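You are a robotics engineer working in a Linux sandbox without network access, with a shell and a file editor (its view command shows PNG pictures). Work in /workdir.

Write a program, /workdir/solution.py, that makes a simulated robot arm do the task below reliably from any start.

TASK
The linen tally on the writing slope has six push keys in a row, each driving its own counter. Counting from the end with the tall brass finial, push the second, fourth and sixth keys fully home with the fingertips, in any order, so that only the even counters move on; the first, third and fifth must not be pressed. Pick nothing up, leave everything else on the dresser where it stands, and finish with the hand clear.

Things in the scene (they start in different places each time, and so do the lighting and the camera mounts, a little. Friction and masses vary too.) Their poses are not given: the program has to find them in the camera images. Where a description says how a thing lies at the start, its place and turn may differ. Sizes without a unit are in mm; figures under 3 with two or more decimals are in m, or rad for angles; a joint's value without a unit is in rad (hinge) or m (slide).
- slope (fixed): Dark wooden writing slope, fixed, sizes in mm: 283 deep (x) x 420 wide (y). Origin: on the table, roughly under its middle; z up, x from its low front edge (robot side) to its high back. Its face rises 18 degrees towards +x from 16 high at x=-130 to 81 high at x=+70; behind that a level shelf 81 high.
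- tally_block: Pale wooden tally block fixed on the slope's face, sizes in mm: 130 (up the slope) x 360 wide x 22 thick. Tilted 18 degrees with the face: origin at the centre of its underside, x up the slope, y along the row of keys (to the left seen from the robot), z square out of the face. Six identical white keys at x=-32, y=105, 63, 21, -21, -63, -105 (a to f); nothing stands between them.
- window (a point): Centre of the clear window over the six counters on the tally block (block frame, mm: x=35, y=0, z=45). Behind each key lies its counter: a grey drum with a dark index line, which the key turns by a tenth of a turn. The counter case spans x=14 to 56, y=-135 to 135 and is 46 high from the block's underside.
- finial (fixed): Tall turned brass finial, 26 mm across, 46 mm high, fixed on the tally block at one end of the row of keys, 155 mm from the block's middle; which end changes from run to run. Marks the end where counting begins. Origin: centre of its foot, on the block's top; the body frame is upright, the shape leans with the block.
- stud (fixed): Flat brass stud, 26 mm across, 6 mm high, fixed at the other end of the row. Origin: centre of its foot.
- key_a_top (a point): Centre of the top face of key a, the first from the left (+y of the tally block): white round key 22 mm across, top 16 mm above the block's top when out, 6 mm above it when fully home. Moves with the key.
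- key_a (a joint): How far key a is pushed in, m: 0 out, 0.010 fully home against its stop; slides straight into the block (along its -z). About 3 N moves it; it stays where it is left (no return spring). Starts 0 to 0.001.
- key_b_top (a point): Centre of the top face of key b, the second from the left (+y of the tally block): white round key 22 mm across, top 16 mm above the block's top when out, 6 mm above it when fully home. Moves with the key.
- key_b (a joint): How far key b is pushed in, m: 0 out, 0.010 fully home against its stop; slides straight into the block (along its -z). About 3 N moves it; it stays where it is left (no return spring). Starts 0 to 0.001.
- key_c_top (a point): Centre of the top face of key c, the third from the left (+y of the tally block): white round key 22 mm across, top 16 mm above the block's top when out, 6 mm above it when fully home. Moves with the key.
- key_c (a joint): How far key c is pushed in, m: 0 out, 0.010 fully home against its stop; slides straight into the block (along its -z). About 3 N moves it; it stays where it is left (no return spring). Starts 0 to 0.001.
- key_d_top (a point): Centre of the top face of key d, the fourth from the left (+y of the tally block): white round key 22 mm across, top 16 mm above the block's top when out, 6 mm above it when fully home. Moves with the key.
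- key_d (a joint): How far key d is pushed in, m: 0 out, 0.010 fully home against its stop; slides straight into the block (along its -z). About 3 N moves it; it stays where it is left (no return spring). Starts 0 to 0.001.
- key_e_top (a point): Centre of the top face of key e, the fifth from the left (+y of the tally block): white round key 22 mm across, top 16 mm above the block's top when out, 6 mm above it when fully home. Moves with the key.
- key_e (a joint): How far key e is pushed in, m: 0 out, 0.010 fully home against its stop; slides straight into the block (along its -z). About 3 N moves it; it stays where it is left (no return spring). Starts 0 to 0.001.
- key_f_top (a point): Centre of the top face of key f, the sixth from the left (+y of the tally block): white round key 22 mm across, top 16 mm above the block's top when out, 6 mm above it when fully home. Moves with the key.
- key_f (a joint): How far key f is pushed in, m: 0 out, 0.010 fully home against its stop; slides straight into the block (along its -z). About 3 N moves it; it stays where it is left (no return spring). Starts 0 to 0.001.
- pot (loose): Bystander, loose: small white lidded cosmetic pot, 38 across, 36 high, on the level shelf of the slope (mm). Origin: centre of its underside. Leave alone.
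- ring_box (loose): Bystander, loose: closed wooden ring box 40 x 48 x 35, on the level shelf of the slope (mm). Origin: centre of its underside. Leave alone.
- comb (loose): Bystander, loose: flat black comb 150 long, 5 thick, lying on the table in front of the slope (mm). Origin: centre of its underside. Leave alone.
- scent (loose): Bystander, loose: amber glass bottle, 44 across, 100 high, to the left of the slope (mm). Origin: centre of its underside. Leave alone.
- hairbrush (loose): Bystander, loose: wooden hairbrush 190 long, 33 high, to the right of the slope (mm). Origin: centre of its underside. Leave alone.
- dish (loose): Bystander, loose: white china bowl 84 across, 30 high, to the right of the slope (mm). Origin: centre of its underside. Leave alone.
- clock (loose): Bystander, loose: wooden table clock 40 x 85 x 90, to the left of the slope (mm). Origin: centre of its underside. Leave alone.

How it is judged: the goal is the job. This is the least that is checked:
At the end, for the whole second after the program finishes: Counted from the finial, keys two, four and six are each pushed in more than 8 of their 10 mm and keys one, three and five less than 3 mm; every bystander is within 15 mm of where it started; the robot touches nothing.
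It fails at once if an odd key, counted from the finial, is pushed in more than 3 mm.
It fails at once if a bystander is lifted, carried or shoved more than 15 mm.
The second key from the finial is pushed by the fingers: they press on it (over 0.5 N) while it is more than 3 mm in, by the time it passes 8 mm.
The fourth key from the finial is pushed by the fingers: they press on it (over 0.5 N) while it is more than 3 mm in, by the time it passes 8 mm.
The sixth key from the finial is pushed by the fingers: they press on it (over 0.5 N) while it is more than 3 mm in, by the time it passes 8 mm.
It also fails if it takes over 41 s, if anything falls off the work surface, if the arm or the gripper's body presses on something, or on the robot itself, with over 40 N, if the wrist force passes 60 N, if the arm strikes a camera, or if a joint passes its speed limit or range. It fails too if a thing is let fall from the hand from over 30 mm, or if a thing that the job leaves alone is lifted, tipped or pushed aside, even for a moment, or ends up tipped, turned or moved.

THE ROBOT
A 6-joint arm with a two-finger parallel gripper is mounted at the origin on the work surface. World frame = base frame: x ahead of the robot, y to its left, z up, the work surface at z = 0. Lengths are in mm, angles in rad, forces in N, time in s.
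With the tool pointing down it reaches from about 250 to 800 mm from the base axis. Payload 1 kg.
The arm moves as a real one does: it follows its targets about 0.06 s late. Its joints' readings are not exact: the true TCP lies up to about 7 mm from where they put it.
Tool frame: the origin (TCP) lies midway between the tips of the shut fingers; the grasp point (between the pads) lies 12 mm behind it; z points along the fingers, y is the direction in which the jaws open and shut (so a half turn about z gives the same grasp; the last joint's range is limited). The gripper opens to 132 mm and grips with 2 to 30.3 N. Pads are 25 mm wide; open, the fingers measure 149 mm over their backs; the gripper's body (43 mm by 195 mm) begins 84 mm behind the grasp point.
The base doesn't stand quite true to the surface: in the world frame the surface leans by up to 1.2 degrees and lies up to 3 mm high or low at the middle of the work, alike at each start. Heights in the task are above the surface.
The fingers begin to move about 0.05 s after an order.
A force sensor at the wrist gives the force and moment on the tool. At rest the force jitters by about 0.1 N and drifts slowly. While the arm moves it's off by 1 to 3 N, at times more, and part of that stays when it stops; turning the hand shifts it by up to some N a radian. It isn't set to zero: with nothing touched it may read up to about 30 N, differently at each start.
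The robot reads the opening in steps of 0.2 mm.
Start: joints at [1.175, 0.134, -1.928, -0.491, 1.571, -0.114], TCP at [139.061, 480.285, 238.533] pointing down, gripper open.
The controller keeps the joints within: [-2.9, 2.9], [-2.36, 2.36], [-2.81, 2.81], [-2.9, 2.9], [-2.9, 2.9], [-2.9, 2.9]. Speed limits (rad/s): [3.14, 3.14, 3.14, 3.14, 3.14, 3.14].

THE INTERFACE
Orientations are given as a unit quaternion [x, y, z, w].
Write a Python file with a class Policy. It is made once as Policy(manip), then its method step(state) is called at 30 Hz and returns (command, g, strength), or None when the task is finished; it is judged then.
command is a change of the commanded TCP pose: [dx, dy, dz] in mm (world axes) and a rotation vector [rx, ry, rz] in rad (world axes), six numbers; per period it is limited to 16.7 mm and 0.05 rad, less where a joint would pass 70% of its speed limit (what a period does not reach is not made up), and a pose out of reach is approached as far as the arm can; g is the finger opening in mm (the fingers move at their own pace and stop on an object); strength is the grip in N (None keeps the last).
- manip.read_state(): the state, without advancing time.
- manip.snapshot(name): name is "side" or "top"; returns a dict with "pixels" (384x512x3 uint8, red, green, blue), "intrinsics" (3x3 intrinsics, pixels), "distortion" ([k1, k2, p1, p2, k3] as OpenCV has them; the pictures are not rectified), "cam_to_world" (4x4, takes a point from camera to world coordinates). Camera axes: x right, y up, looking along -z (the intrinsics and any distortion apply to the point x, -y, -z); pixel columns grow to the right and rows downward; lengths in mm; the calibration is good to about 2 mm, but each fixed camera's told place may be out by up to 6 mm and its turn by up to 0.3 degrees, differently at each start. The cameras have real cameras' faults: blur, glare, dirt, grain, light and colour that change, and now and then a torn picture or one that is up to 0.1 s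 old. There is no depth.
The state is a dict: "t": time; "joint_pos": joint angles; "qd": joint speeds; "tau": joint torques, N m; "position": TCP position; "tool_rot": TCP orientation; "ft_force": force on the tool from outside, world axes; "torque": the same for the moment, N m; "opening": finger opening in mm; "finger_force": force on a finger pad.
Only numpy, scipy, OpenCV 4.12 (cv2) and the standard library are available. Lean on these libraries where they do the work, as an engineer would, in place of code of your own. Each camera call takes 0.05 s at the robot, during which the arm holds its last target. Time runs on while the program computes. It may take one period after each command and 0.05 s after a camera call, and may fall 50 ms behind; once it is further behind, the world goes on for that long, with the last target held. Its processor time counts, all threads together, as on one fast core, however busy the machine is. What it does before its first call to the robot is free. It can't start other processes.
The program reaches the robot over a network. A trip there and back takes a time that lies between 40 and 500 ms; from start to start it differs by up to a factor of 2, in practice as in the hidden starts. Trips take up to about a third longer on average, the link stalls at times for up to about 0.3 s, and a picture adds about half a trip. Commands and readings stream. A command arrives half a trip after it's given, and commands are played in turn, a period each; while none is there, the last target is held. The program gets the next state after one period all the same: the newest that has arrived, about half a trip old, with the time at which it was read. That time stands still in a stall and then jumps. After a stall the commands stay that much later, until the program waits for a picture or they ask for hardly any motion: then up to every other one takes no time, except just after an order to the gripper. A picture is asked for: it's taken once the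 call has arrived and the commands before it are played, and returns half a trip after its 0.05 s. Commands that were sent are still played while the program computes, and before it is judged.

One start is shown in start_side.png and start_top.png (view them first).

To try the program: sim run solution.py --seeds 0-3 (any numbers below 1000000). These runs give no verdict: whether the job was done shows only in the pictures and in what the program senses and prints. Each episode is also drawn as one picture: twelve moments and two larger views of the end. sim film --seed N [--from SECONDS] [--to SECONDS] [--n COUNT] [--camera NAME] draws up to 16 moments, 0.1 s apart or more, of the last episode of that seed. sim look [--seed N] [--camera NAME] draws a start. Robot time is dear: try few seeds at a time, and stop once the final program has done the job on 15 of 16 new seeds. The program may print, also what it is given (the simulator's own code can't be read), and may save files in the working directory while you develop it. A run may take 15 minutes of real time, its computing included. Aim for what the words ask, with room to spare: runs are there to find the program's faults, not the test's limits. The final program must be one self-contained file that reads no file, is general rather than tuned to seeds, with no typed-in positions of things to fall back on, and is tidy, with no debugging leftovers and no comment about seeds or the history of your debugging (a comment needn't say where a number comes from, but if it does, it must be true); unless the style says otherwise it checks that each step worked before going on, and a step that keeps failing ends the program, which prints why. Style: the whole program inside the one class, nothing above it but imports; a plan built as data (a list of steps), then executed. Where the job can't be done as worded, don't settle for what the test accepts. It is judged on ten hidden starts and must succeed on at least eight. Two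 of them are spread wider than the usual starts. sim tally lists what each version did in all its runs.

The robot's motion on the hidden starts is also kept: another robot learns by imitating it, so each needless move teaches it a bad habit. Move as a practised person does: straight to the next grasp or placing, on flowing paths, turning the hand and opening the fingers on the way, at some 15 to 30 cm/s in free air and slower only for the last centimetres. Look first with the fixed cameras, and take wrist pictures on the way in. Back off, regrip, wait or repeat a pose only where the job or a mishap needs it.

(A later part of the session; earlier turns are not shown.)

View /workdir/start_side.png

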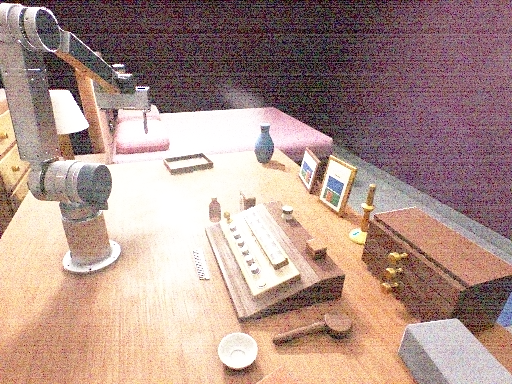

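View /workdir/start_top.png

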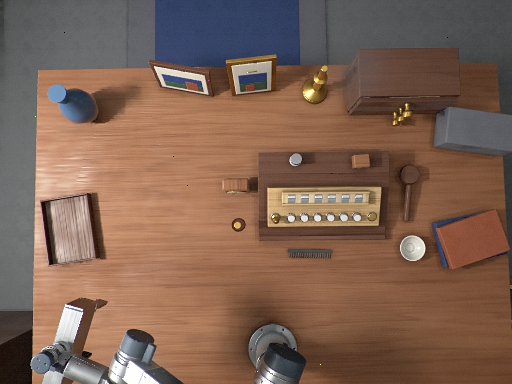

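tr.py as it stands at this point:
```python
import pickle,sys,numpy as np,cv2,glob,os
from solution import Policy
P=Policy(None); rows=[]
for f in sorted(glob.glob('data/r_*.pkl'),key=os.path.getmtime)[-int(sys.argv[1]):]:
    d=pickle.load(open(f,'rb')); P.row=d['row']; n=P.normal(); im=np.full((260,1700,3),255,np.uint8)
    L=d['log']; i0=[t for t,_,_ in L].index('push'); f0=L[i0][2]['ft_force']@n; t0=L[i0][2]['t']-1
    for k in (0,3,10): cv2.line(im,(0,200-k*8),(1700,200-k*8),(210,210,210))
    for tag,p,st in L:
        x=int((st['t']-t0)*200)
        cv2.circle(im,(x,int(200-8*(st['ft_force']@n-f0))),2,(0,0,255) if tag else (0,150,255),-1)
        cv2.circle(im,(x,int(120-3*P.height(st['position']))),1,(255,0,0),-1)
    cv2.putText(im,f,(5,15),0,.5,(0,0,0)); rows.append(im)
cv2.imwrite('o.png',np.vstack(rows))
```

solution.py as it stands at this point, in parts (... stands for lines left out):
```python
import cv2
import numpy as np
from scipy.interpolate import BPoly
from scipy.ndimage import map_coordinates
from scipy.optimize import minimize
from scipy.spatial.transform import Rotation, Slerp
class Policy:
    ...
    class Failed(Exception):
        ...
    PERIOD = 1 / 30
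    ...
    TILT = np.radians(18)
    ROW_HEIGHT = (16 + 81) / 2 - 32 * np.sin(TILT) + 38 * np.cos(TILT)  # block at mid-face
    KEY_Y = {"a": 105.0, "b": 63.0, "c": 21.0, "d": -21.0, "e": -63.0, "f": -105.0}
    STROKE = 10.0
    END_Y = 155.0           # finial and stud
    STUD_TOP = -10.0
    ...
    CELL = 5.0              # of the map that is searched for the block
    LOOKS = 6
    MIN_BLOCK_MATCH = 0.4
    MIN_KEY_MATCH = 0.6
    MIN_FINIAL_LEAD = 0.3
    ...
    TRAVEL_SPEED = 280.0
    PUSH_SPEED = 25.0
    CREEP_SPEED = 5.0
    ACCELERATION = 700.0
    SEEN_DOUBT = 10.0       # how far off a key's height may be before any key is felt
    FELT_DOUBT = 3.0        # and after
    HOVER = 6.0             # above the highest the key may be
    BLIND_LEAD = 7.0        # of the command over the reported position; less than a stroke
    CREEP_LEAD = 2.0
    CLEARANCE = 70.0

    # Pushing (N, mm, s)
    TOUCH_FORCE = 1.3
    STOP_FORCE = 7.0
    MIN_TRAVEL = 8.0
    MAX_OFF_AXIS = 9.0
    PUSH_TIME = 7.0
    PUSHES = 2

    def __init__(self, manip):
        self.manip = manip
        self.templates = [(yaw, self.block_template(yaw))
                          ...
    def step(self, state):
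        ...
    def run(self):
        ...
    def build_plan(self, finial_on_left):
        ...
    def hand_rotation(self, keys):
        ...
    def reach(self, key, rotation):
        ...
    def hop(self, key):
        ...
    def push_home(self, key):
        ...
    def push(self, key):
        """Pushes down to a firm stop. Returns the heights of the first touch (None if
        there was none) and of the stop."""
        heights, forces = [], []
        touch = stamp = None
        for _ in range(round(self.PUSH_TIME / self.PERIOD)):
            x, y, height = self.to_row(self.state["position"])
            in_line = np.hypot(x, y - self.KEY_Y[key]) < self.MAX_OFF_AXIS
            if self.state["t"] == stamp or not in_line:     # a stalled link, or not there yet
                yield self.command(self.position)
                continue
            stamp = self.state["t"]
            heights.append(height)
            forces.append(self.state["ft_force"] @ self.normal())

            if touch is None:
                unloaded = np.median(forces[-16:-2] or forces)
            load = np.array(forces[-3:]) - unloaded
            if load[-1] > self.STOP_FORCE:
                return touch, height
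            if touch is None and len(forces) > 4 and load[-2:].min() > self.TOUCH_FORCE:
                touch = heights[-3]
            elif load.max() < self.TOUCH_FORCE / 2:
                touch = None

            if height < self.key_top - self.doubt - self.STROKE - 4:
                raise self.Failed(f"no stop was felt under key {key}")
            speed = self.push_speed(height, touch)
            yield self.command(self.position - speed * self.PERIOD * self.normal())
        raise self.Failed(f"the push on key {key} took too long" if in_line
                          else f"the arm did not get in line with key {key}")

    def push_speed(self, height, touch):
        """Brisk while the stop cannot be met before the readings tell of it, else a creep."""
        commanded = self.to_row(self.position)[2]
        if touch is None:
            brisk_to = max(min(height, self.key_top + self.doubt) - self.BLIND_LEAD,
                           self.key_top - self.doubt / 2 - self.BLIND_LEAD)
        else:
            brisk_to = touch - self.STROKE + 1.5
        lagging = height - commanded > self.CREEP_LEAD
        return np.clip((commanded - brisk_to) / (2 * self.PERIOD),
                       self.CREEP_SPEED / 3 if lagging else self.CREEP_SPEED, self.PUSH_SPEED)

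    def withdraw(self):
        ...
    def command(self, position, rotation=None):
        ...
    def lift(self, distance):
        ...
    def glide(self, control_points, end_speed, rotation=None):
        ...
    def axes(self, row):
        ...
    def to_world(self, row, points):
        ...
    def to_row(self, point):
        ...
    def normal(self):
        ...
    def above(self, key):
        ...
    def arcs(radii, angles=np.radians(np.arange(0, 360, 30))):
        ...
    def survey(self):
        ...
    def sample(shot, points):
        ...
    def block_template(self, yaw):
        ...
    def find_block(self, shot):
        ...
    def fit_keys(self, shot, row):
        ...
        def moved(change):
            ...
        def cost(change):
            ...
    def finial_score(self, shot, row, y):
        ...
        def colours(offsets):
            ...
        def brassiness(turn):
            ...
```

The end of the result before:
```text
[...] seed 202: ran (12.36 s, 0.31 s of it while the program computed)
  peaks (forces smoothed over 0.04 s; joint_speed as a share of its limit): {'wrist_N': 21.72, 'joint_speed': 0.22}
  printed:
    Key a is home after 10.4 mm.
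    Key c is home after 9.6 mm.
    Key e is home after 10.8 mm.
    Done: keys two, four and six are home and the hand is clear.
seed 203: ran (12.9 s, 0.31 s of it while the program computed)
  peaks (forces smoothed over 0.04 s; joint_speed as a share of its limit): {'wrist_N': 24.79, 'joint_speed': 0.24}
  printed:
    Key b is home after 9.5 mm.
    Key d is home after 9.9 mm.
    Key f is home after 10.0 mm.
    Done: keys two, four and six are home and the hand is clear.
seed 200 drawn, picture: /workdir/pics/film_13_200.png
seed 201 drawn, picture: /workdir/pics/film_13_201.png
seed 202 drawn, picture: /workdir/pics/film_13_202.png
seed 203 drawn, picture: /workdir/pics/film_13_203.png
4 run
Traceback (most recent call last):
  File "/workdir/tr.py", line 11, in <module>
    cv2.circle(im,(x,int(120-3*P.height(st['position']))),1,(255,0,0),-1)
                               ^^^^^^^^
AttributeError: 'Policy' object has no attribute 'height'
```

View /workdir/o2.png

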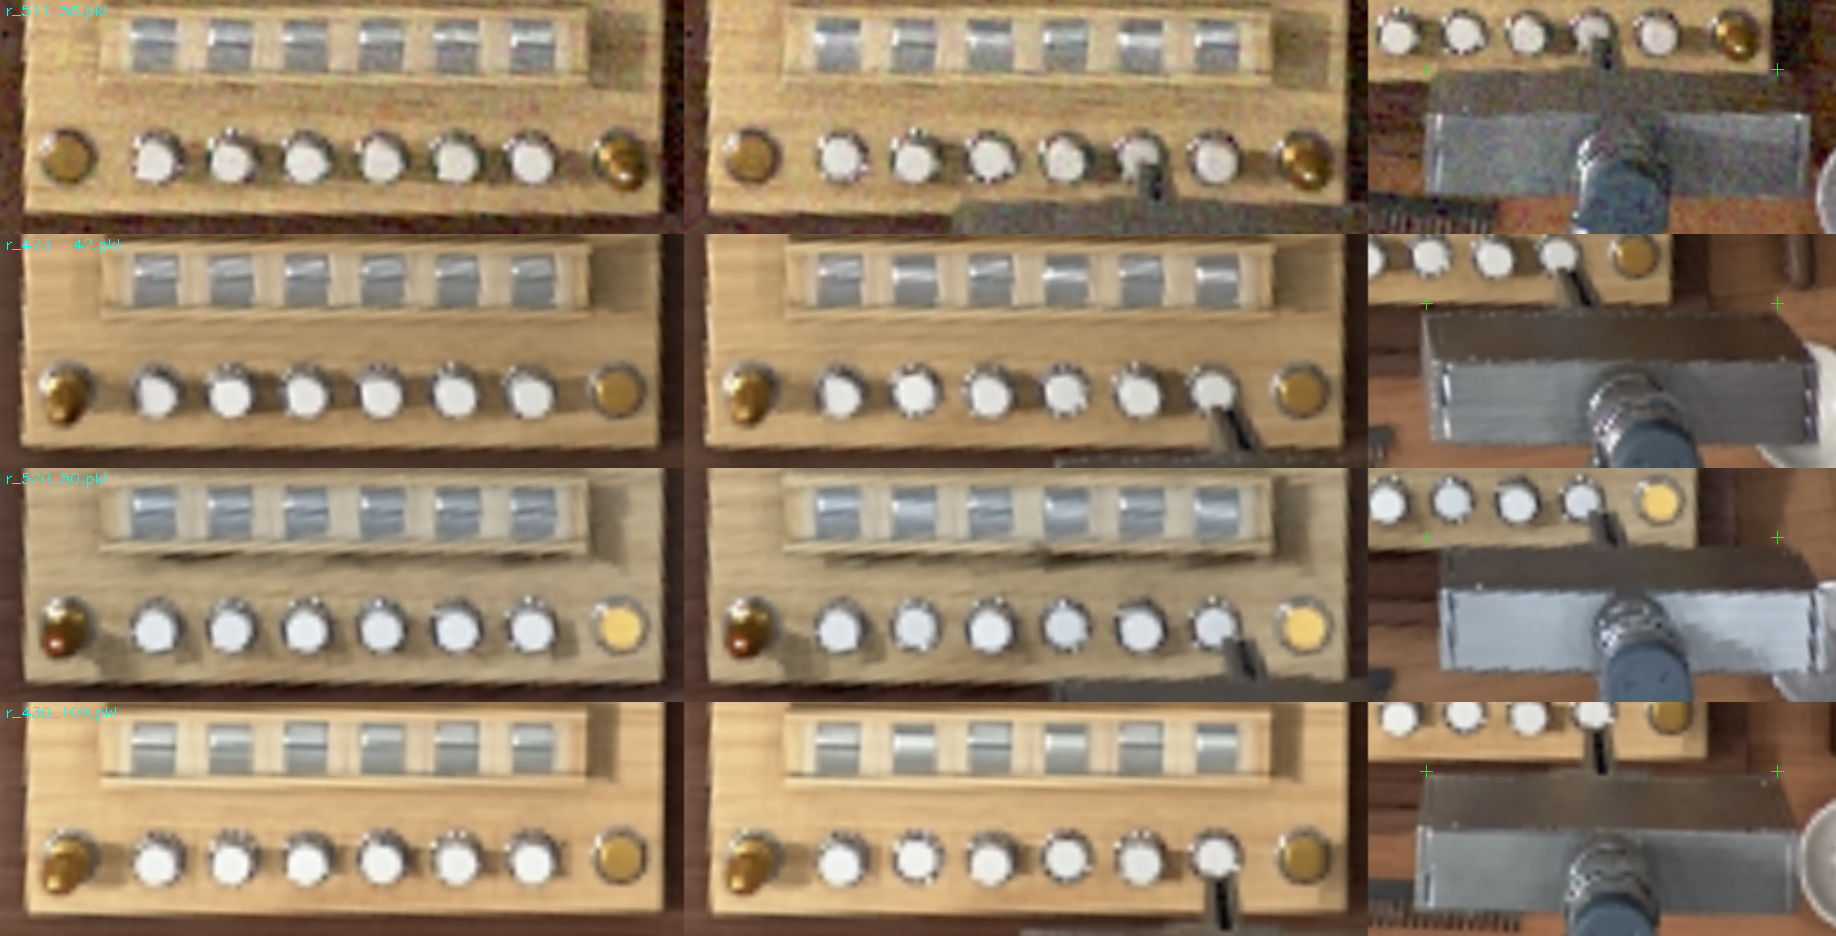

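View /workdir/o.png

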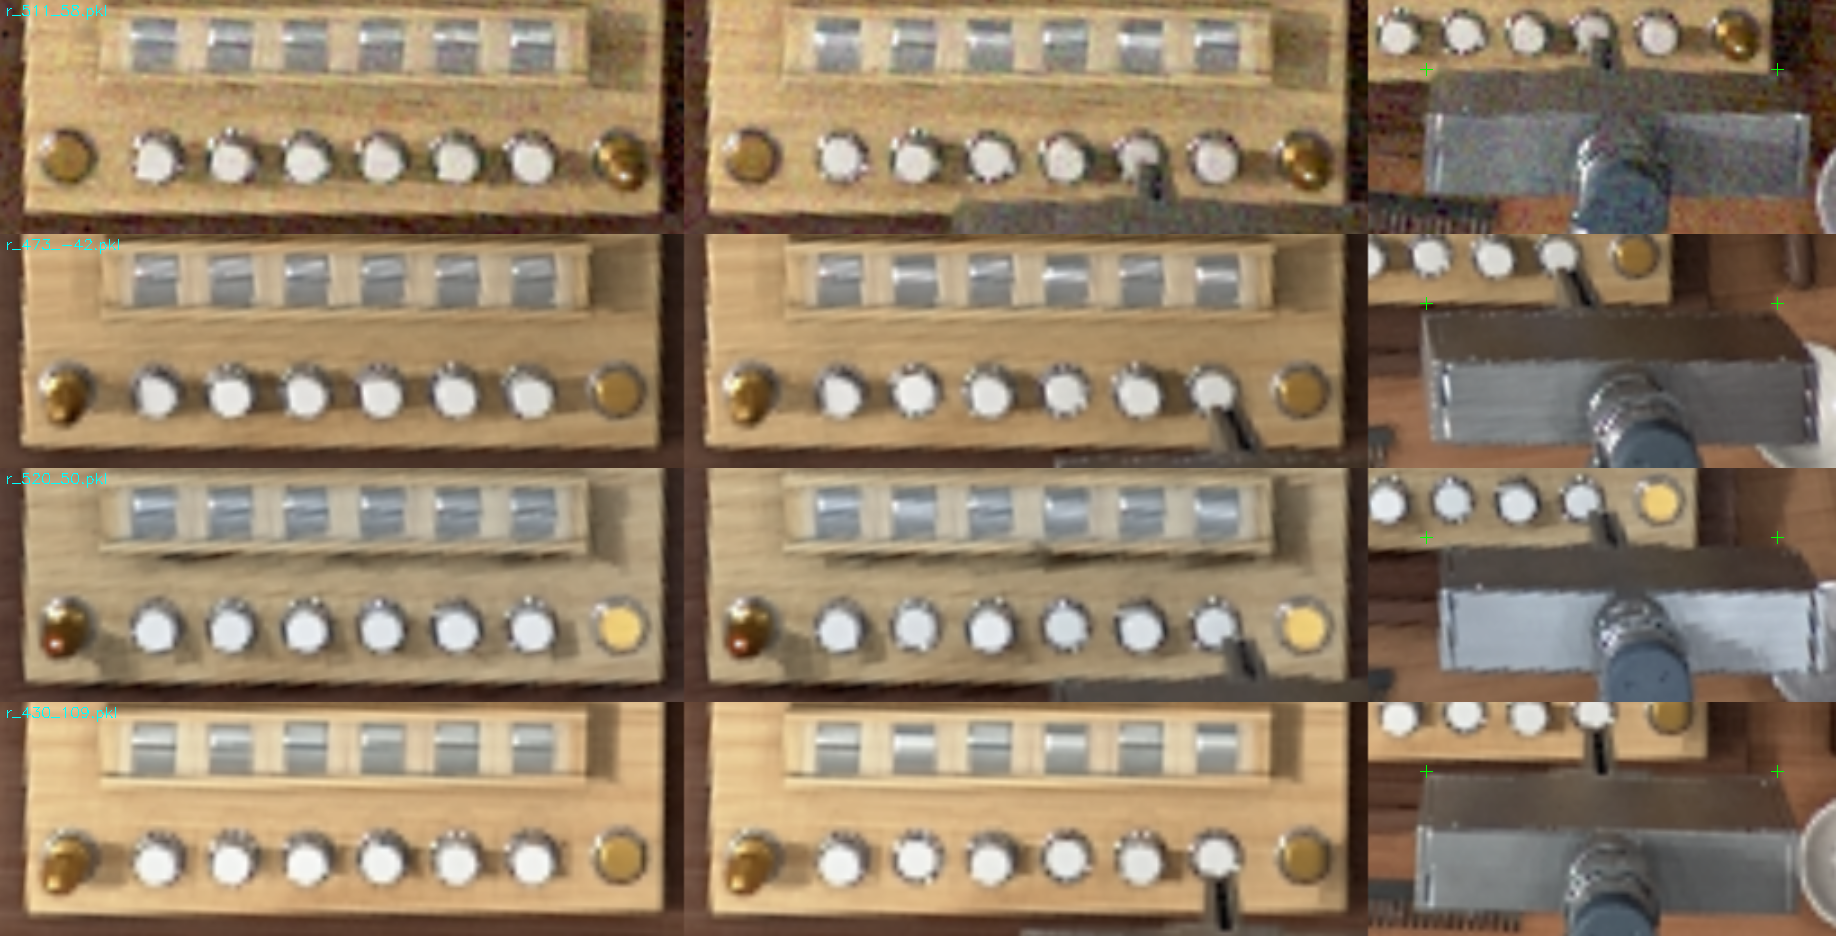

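```bash
cd /workdir; sed -i "s/P.height(st\['position'\])/P.to_row(st['position'])[2]/" tr.py; S=$(python3 - <<'E'
import pickle,numpy as np,sys
from solution import Policy
P=Policy(None)
r=sorted((min(np.hypot(*P.to_world(row,[0,y,0])[:2]) for y in P.KEY_Y.values()),s) for s,_,_,row,_ in pickle.load(open('looks.pkl','rb')))
print(r[:3],r[-1],file=sys.stderr); print(r[0][1])
E
); sim run dev.py --seeds $S-$S; python3 tr.py 5; cp $(ls -t pics/film_*_$S.png | head -1) o2.png
```

View /workdir/o.png

View /workdir/o2.png

```text
seed 67: ran (12.36 s, 0.31 s of it while the program computed)
  peaks (forces smoothed over 0.04 s; joint_speed as a share of its limit): {'wrist_N': 28.7, 'joint_speed': 0.28}
  printed:
    Key a is home after 9.8 mm.
    Key c is home after 9.2 mm.
    Key e is home after 9.9 mm.
    Done: keys two, four and six are home and the hand is clear.
seed 67 drawn, picture: /workdir/pics/film_14_67.png
1 run
[(np.float64(409.3231942687002), 67), (np.float64(410.7391284453558), 37), (np.float64(411.20499613080506), 96)] (np.float64(620.6191698088505), 84)
```

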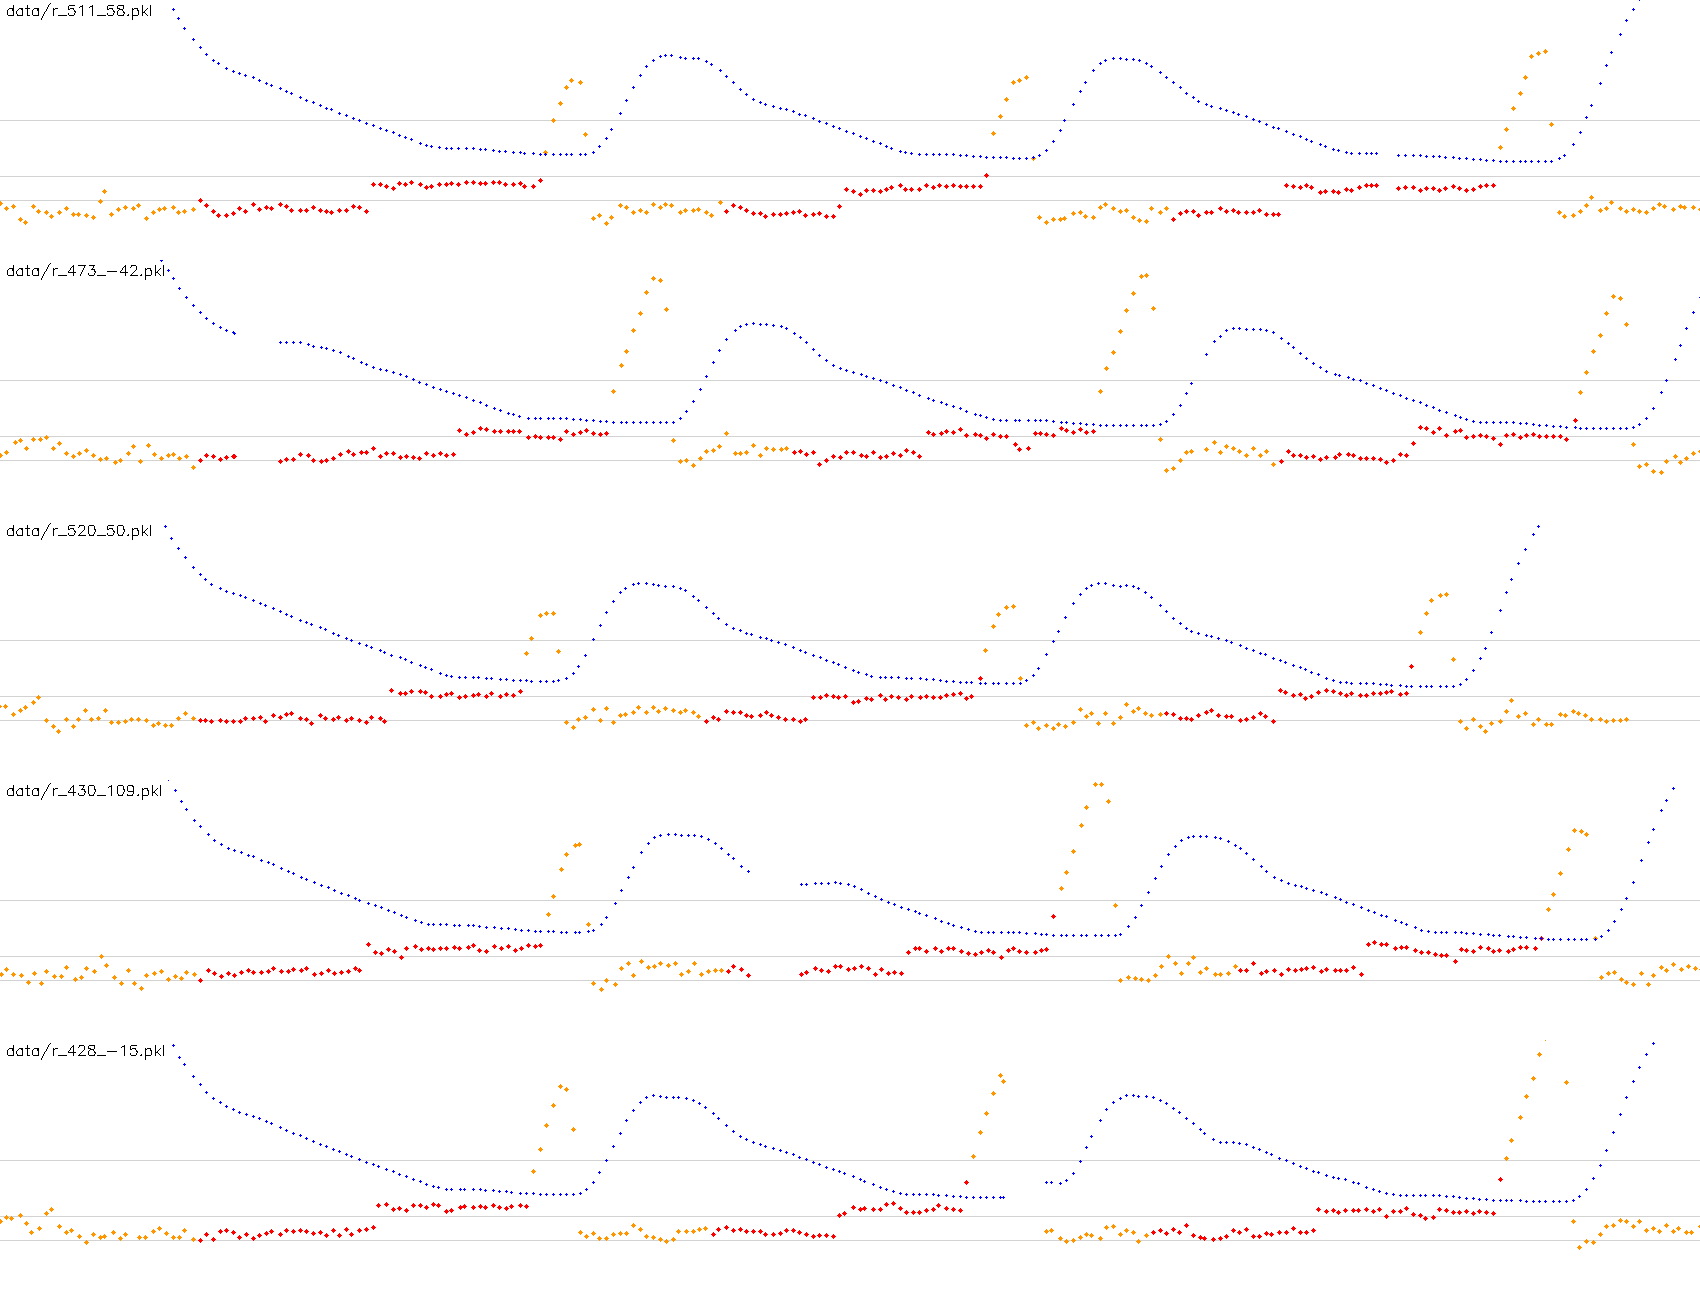

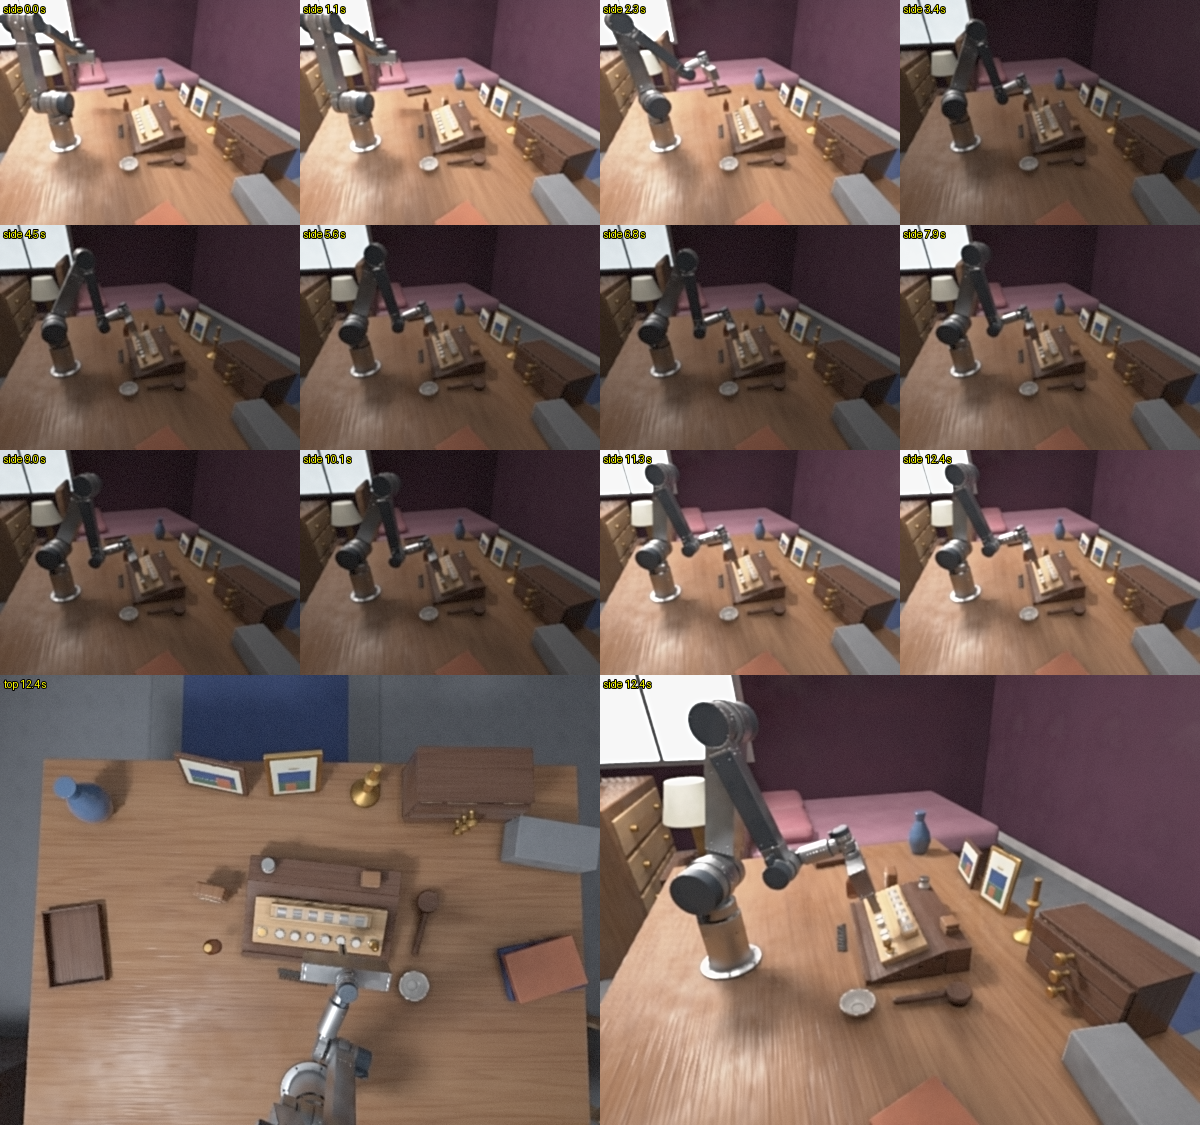

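```bash
cd /workdir; python3 - <<'E'
s=open('solution.py').read()
old=s[s.index("            load = np.array(forces[-3:])"):s.index("            if height < self.key_top - self.doubt")]
s=s.replace(old,'''            load = np.array(forces[-2:]) - unloaded
            if load[-1] > self.STOP_FORCE:
                return touch, height
            if len(forces) > 4 and load.min() > self.TOUCH_FORCE:
                touch = heights[-3] if touch is None else touch
            if load[-1] > self.TOUCH_FORCE / 2:
                last_loaded = height
            elif touch is not None and last_loaded - height > self.FALSE_TOUCH:
                touch = None

''')
s=s.replace("touch = stamp = None","touch = last_loaded = stamp = None")
s=s.replace("    MIN_TRAVEL = 8.0\n","    FALSE_TOUCH = 3.0       # going on this far without load shows that a touch was noise\n    MIN_TRAVEL = 8.0\n")
s=s.replace("touch - self.STROKE + 1.5","touch - self.STROKE + 1")
open('solution.py','w').write(s)
E
python3 toy.py | cut -c1-130; sed -n '/def push_home/,/def withdraw/p' solution.py; sim run solution.py --seeds 1000-1007 | grep -v drawn
```

```text
{} ok 1.0 peak [23. 29. 31.] J3 -2.72 t 10.4 13.1 clear 11.9 []
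{'lag': 2, 'stall': 0.02} ok 1.0 peak [28. 32. 33.] J3 -2.72 t 12.0 15.3 clear 11.8 []
{'lag': 5} ok 1.0 peak [32. 34. 36.] J3 -2.72 t 13.1 15.4 clear 11.8 []
{'miss': True} ok 0.0 peak [31. 58. 82.] J3 -2.72 t 8.3 11.8 clear 44.2 ['Stopped: key b gave way by only 0.0 mm\n', 'Stopped: key
0.48140041448435555 73.0
    def push_home(self, key):
        """A key is home when it has given way for its stroke and then stands firm."""
        top = -np.inf
        for attempt in range(self.PUSHES):
            if attempt:
                yield from self.glide([self.position, self.above(key)], 0.0)
            touch, stop = yield from self.push(key)
            top = max(top, stop if touch is None else touch)
            if top - stop >= self.MIN_TRAVEL:
                print(f"Key {key} is home after {top - stop:.1f} mm.")
                self.key_top, self.doubt = stop + self.STROKE, self.FELT_DOUBT
                return
            self.key_top, self.doubt = stop + self.STROKE, self.SEEN_DOUBT
        raise self.Failed(f"key {key} gave way by only {top - stop:.1f} mm")

    def push(self, key):
        """Pushes down to a firm stop. Returns the heights of the first touch (None if
        there was none) and of the stop."""
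        heights, forces = [], []
        touch = last_loaded = stamp = None
        for _ in range(round(self.PUSH_TIME / self.PERIOD)):
            x, y, height = self.to_row(self.state["position"])
            in_line = np.hypot(x, y - self.KEY_Y[key]) < self.MAX_OFF_AXIS
            if self.state["t"] == stamp or not in_line:     # a stalled link, or not there yet
                yield self.command(self.position)
                continue
            stamp = self.state["t"]
            heights.append(height)
            forces.append(self.state["ft_force"] @ self.normal())

            if touch is None:
                unloaded = np.median(forces[-16:-2] or forces)
            load = np.array(forces[-2:]) - unloaded
            if load[-1] > self.STOP_FORCE:
                return touch, height
            if len(forces) > 4 and load.min() > self.TOUCH_FORCE:
                touch = heights[-3] if touch is None else touch
            if load[-1] > self.TOUCH_FORCE / 2:
                last_loaded = height
            elif touch is not None and last_loaded - height > self.FALSE_TOUCH:
                touch = None

            if height < self.key_top - self.doubt - self.STROKE - 4:
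                raise self.Failed(f"no stop was felt under key {key}")
            speed = self.push_speed(height, touch)
            yield self.command(self.position - speed * self.PERIOD * self.normal())
        raise self.Failed(f"the push on key {key} took too long" if in_line
                          else f"the arm did not get in line with key {key}")

    def push_speed(self, height, touch):
        """Brisk while the stop cannot be met before the readings tell of it, else a creep."""
        commanded = self.to_row(self.position)[2]
        if touch is None:
            brisk_to = max(min(height, self.key_top + self.doubt) - self.BLIND_LEAD,
                           self.key_top - self.doubt / 2 - self.BLIND_LEAD)
        else:
            brisk_to = touch - self.STROKE + 1
        lagging = height - commanded > self.CREEP_LEAD
        return np.clip((commanded - brisk_to) / (2 * self.PERIOD),
                       self.CREEP_SPEED / 3 if lagging else self.CREEP_SPEED, self.PUSH_SPEED)

    def withdraw(self):
seed 1000: ran (11.32 s, 0.28 s of it while the program computed)
  peaks (forces smoothed over 0.04 s; joint_speed as a share of its limit): {'wrist_N': 19.55, 'joint_speed': 0.26}
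  printed:
    Key a is home after 10.7 mm.
    Key c is home after 10.3 mm.
    Key e is home after 9.7 mm.
    Done: keys two, four and six are home and the hand is clear.
seed 1001: ran (12.69 s, 0.28 s of it while the program computed)
  peaks (forces smoothed over 0.04 s; joint_speed as a share of its limit): {'wrist_N': 28.82, 'joint_speed': 0.27}
  printed:
    Key a is home after 9.9 mm.
    Key c is home after 10.5 mm.
    Key e is home after 9.6 mm.
    Done: keys two, four and six are home and the hand is clear.
seed 1002: ran (11.2 s, 0.28 s of it while the program computed)
  peaks (forces smoothed over 0.04 s; joint_speed as a share of its limit): {'wrist_N': 16.62, 'joint_speed': 0.19}
  printed:
    Key b is home after 9.5 mm.
    Key d is home after 9.6 mm.
    Key f is home after 10.0 mm.
    Done: keys two, four and six are home and the hand is clear.
seed 1003: ran (11.54 s, 0.28 s of it while the program computed)
  peaks (forces smoothed over 0.04 s; joint_speed as a share of its limit): {'wrist_N': 21.59, 'joint_speed': 0.28}
  printed:
    Key a is home after 10.0 mm.
    Key c is home after 9.9 mm.
    Key e is home after 9.5 mm.
    Done: keys two, four and six are home and the hand is clear.
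seed 1004: ran (11.82 s, 0.27 s of it while the program computed)
  peaks (forces smoothed over 0.04 s; joint_speed as a share of its limit): {'wrist_N': 17.52, 'joint_speed': 0.26}
  printed:
    Key b is home after 9.7 mm.
    Key d is home after 9.7 mm.
    Key f is home after 11.3 mm.
    Done: keys two, four and six are home and the hand is clear.
seed 1005: ran (10.92 s, 0.26 s of it while the program computed)
  peaks (forces smoothed over 0.04 s; joint_speed as a share of its limit): {'wrist_N': 16.21, 'joint_speed': 0.27}
  printed:
    Key b is home after 9.7 mm.
    Key d is home after 9.7 mm.
    Key f is home after 10.0 mm.
    Done: keys two, four and six are home and the hand is clear.
seed 1006: ran (11.39 s, 0.28 s of it while the program computed)
  peaks (forces smoothed over 0.04 s; joint_speed as a share of its limit): {'wrist_N': 19.33, 'joint_speed': 0.2}
  printed:
    Key a is home after 10.8 mm.
    Key c is home after 9.9 mm.
    Key e is home after 9.9 mm.
    Done: keys two, four and six are home and the hand is clear.
seed 1007: ran (11.29 s, 0.27 s of it while the program computed)
  peaks (forces smoothed over 0.04 s; joint_speed as a share of its limit): {'wrist_N': 18.16, 'joint_speed': 0.2}
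  printed:
    Key b is home after 9.9 mm.
    Key d is home after 10.6 mm.
    Key f is home after 10.6 mm.
    Done: keys two, four and six are home and the hand is clear.
8 run
```

```bash
cd /workdir; sim run solution.py --seeds 1008-1015 | grep -v drawn | tr -d '\n' | sed 's/seed /\nseed /g; s/  */ /g; s/peaks ([^)]*)//g'; echo; sim tally; python3 - <<'E'
import cv2,glob,numpy as np
T=[]
for s in range(1000,1016):
    im=cv2.imread(glob.glob(f'pics/film_*_{s}.png')[0])[675:,:600]
    f=cv2.GaussianBlur(im.astype(np.float32),(0,0),1)
    c=cv2.resize(im[150:330,165:465],None,fx=2,fy=2,interpolation=cv2.INTER_CUBIC); cv2.putText(c,str(s),(5,20),0,.7,(0,255,255),2); T.append(c)
for k in (0,1):
    t=T[8*k:8*k+8]+[T[0]*0]
    cv2.imwrite(f'e{k}.png',np.vstack([np.hstack(t[i:i+3]) for i in (0,3,6)]))
E
```

View /workdir/e0.png

View /workdir/e1.png

```text

seed 1008: ran (11.24 s, 0.27 s of it while the program computed) : {'wrist_N': 18.61, 'joint_speed': 0.25} printed: Key b is home after 10.2 mm. Key d is home after 10.7 mm. Key f is home after 9.4 mm. Done: keys two, four and six are home and the hand is clear.
seed 1009: ran (11.58 s, 0.26 s of it while the program computed) : {'wrist_N': 17.54, 'joint_speed': 0.25} printed: Key b is home after 9.3 mm. Key d is home after 9.9 mm. Key f is home after 9.2 mm. Done: keys two, four and six are home and the hand is clear.
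seed 1010: ran (11.23 s, 0.26 s of it while the program computed) : {'wrist_N': 17.82, 'joint_speed': 0.2} printed: Key b is home after 10.2 mm. Key d is home after 9.7 mm. Key f is home after 9.8 mm. Done: keys two, four and six are home and the hand is clear.
seed 1011: ran (11.78 s, 0.27 s of it while the program computed) : {'wrist_N': 25.12, 'joint_speed': 0.24} printed: Key b is home after 10.2 mm. Key d is home after 10.2 mm. Key f is home after 10.3 mm. Done: keys two, four and six are home and the hand is clear.
seed 1012: ran (11.52 s, 0.3 s of it while the program computed) : {'wrist_N': 18.37, 'joint_speed': 0.22} printed: Key b is home after 9.9 mm. Key d is home after 10.0 mm. Key f is home after 9.3 mm. Done: keys two, four and six are home and the hand is clear.
seed 1013: ran (12.1 s, 0.28 s of it while the program computed) : {'wrist_N': 18.38, 'joint_speed': 0.22} printed: Key a is home after 10.6 mm. Key c is home after 9.7 mm. Key e is home after 10.1 mm. Done: keys two, four and six are home and the hand is clear.
seed 1014: ran (12.03 s, 0.27 s of it while the program computed) : {'wrist_N': 27.35, 'joint_speed': 0.26} printed: Key b is home after 9.9 mm. Key d is home after 9.4 mm. Key f is home after 10.4 mm. Done: keys two, four and six are home and the hand is clear.
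seed 1015: ran (11.39 s, 0.27 s of it while the program computed) : {'wrist_N': 21.14, 'joint_speed': 0.22} printed: Key a is home after 10.2 mm. Key c is home after 10.2 mm. Key e is home after 9.4 mm. Done: keys two, four and six are home and the hand is clear.8 run
version 1, probe.py: 2 runs, on seeds 0-1; peak wrist force 0 N, highest fall 0 mm, largest shift of a thing to be left alone 0 mm
version 2, exp.py: 2 runs, on seeds 0-1; peak wrist force 62 N, highest fall 0 mm, largest shift of a thing to be left alone 0 mm
version 3, exp.py: 1 runs, on seeds 0; peak wrist force 32 N, highest fall 0 mm, largest shift of a thing to be left alone 0 mm
version 4, dev.py: 4 runs, on seeds 1-4; peak wrist force 24 N, highest fall 0 mm, largest shift of a thing to be left alone 0 mm
version 5, dev.py: 5 runs, on seeds 67,200-203; peak wrist force 29 N, highest fall 0 mm, largest shift of a thing to be left alone 0 mm
version 6, solution.py as it stands: 16 runs, on seeds 1000-1015; peak wrist force 29 N, highest fall 0 mm, largest shift of a thing to be left alone 0 mm
```

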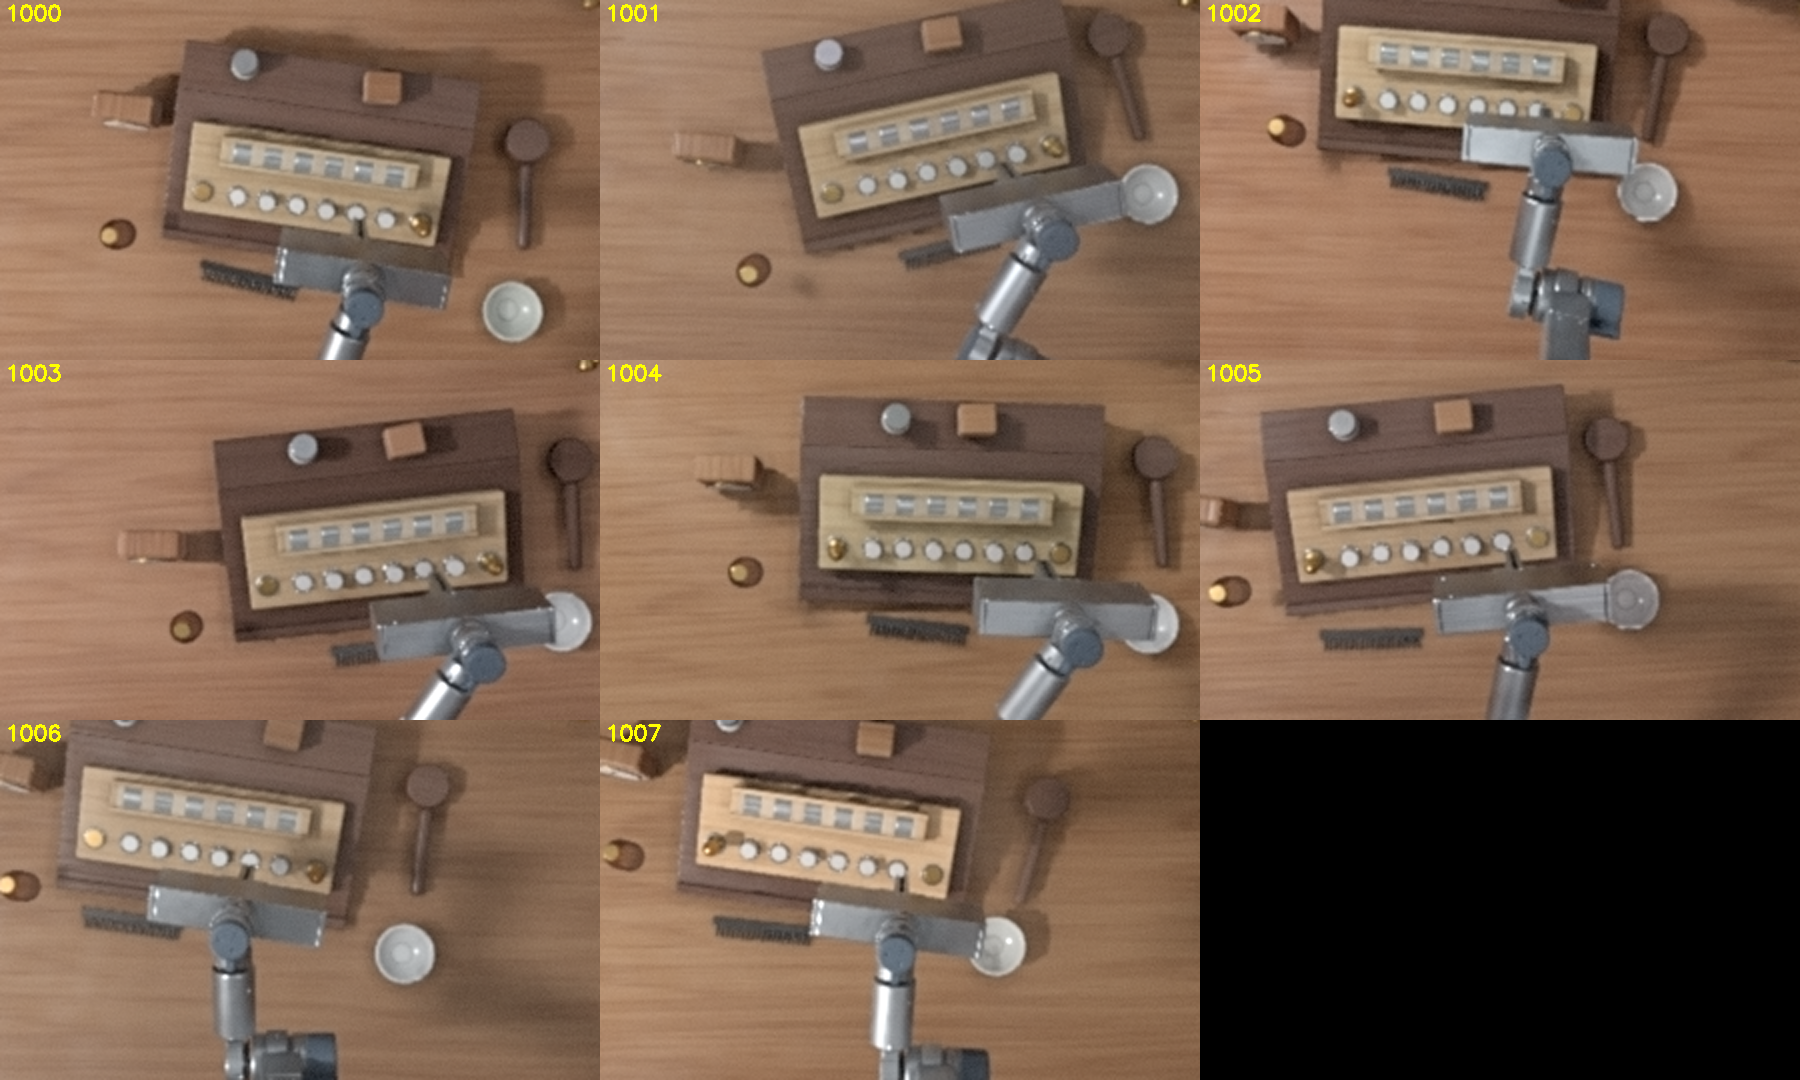

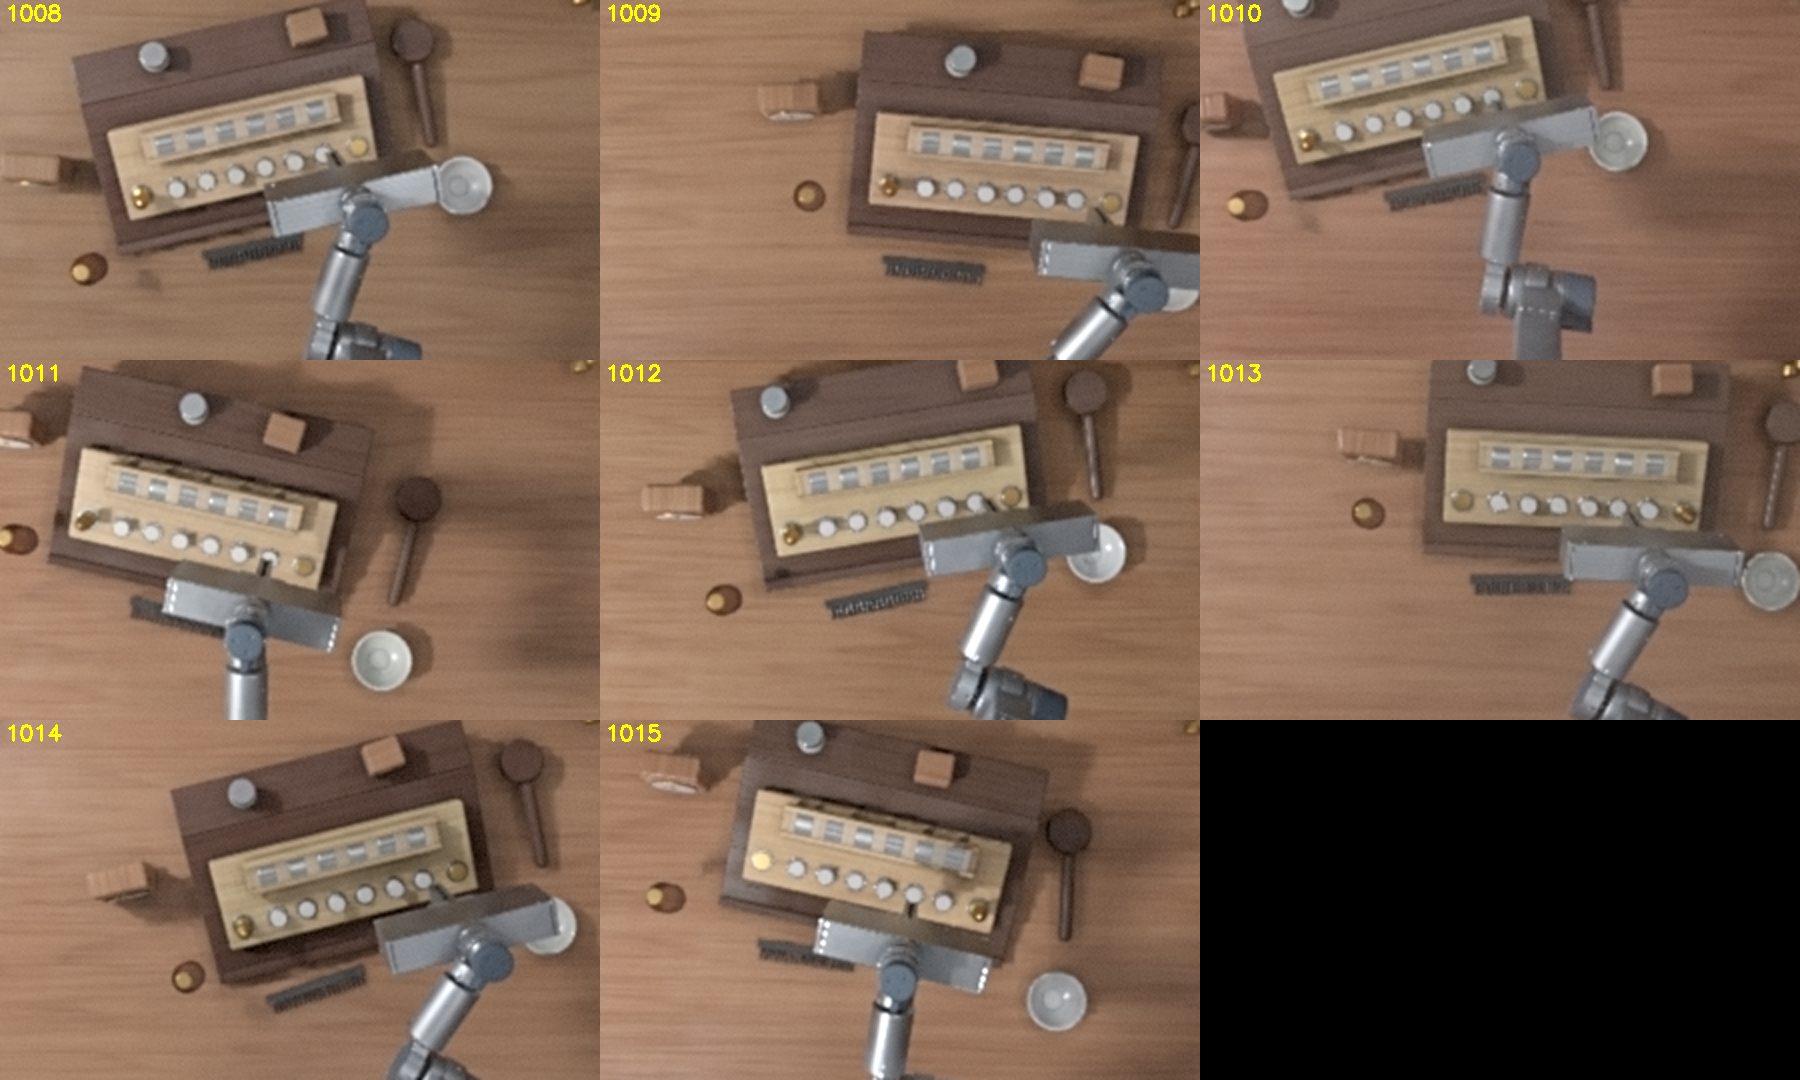

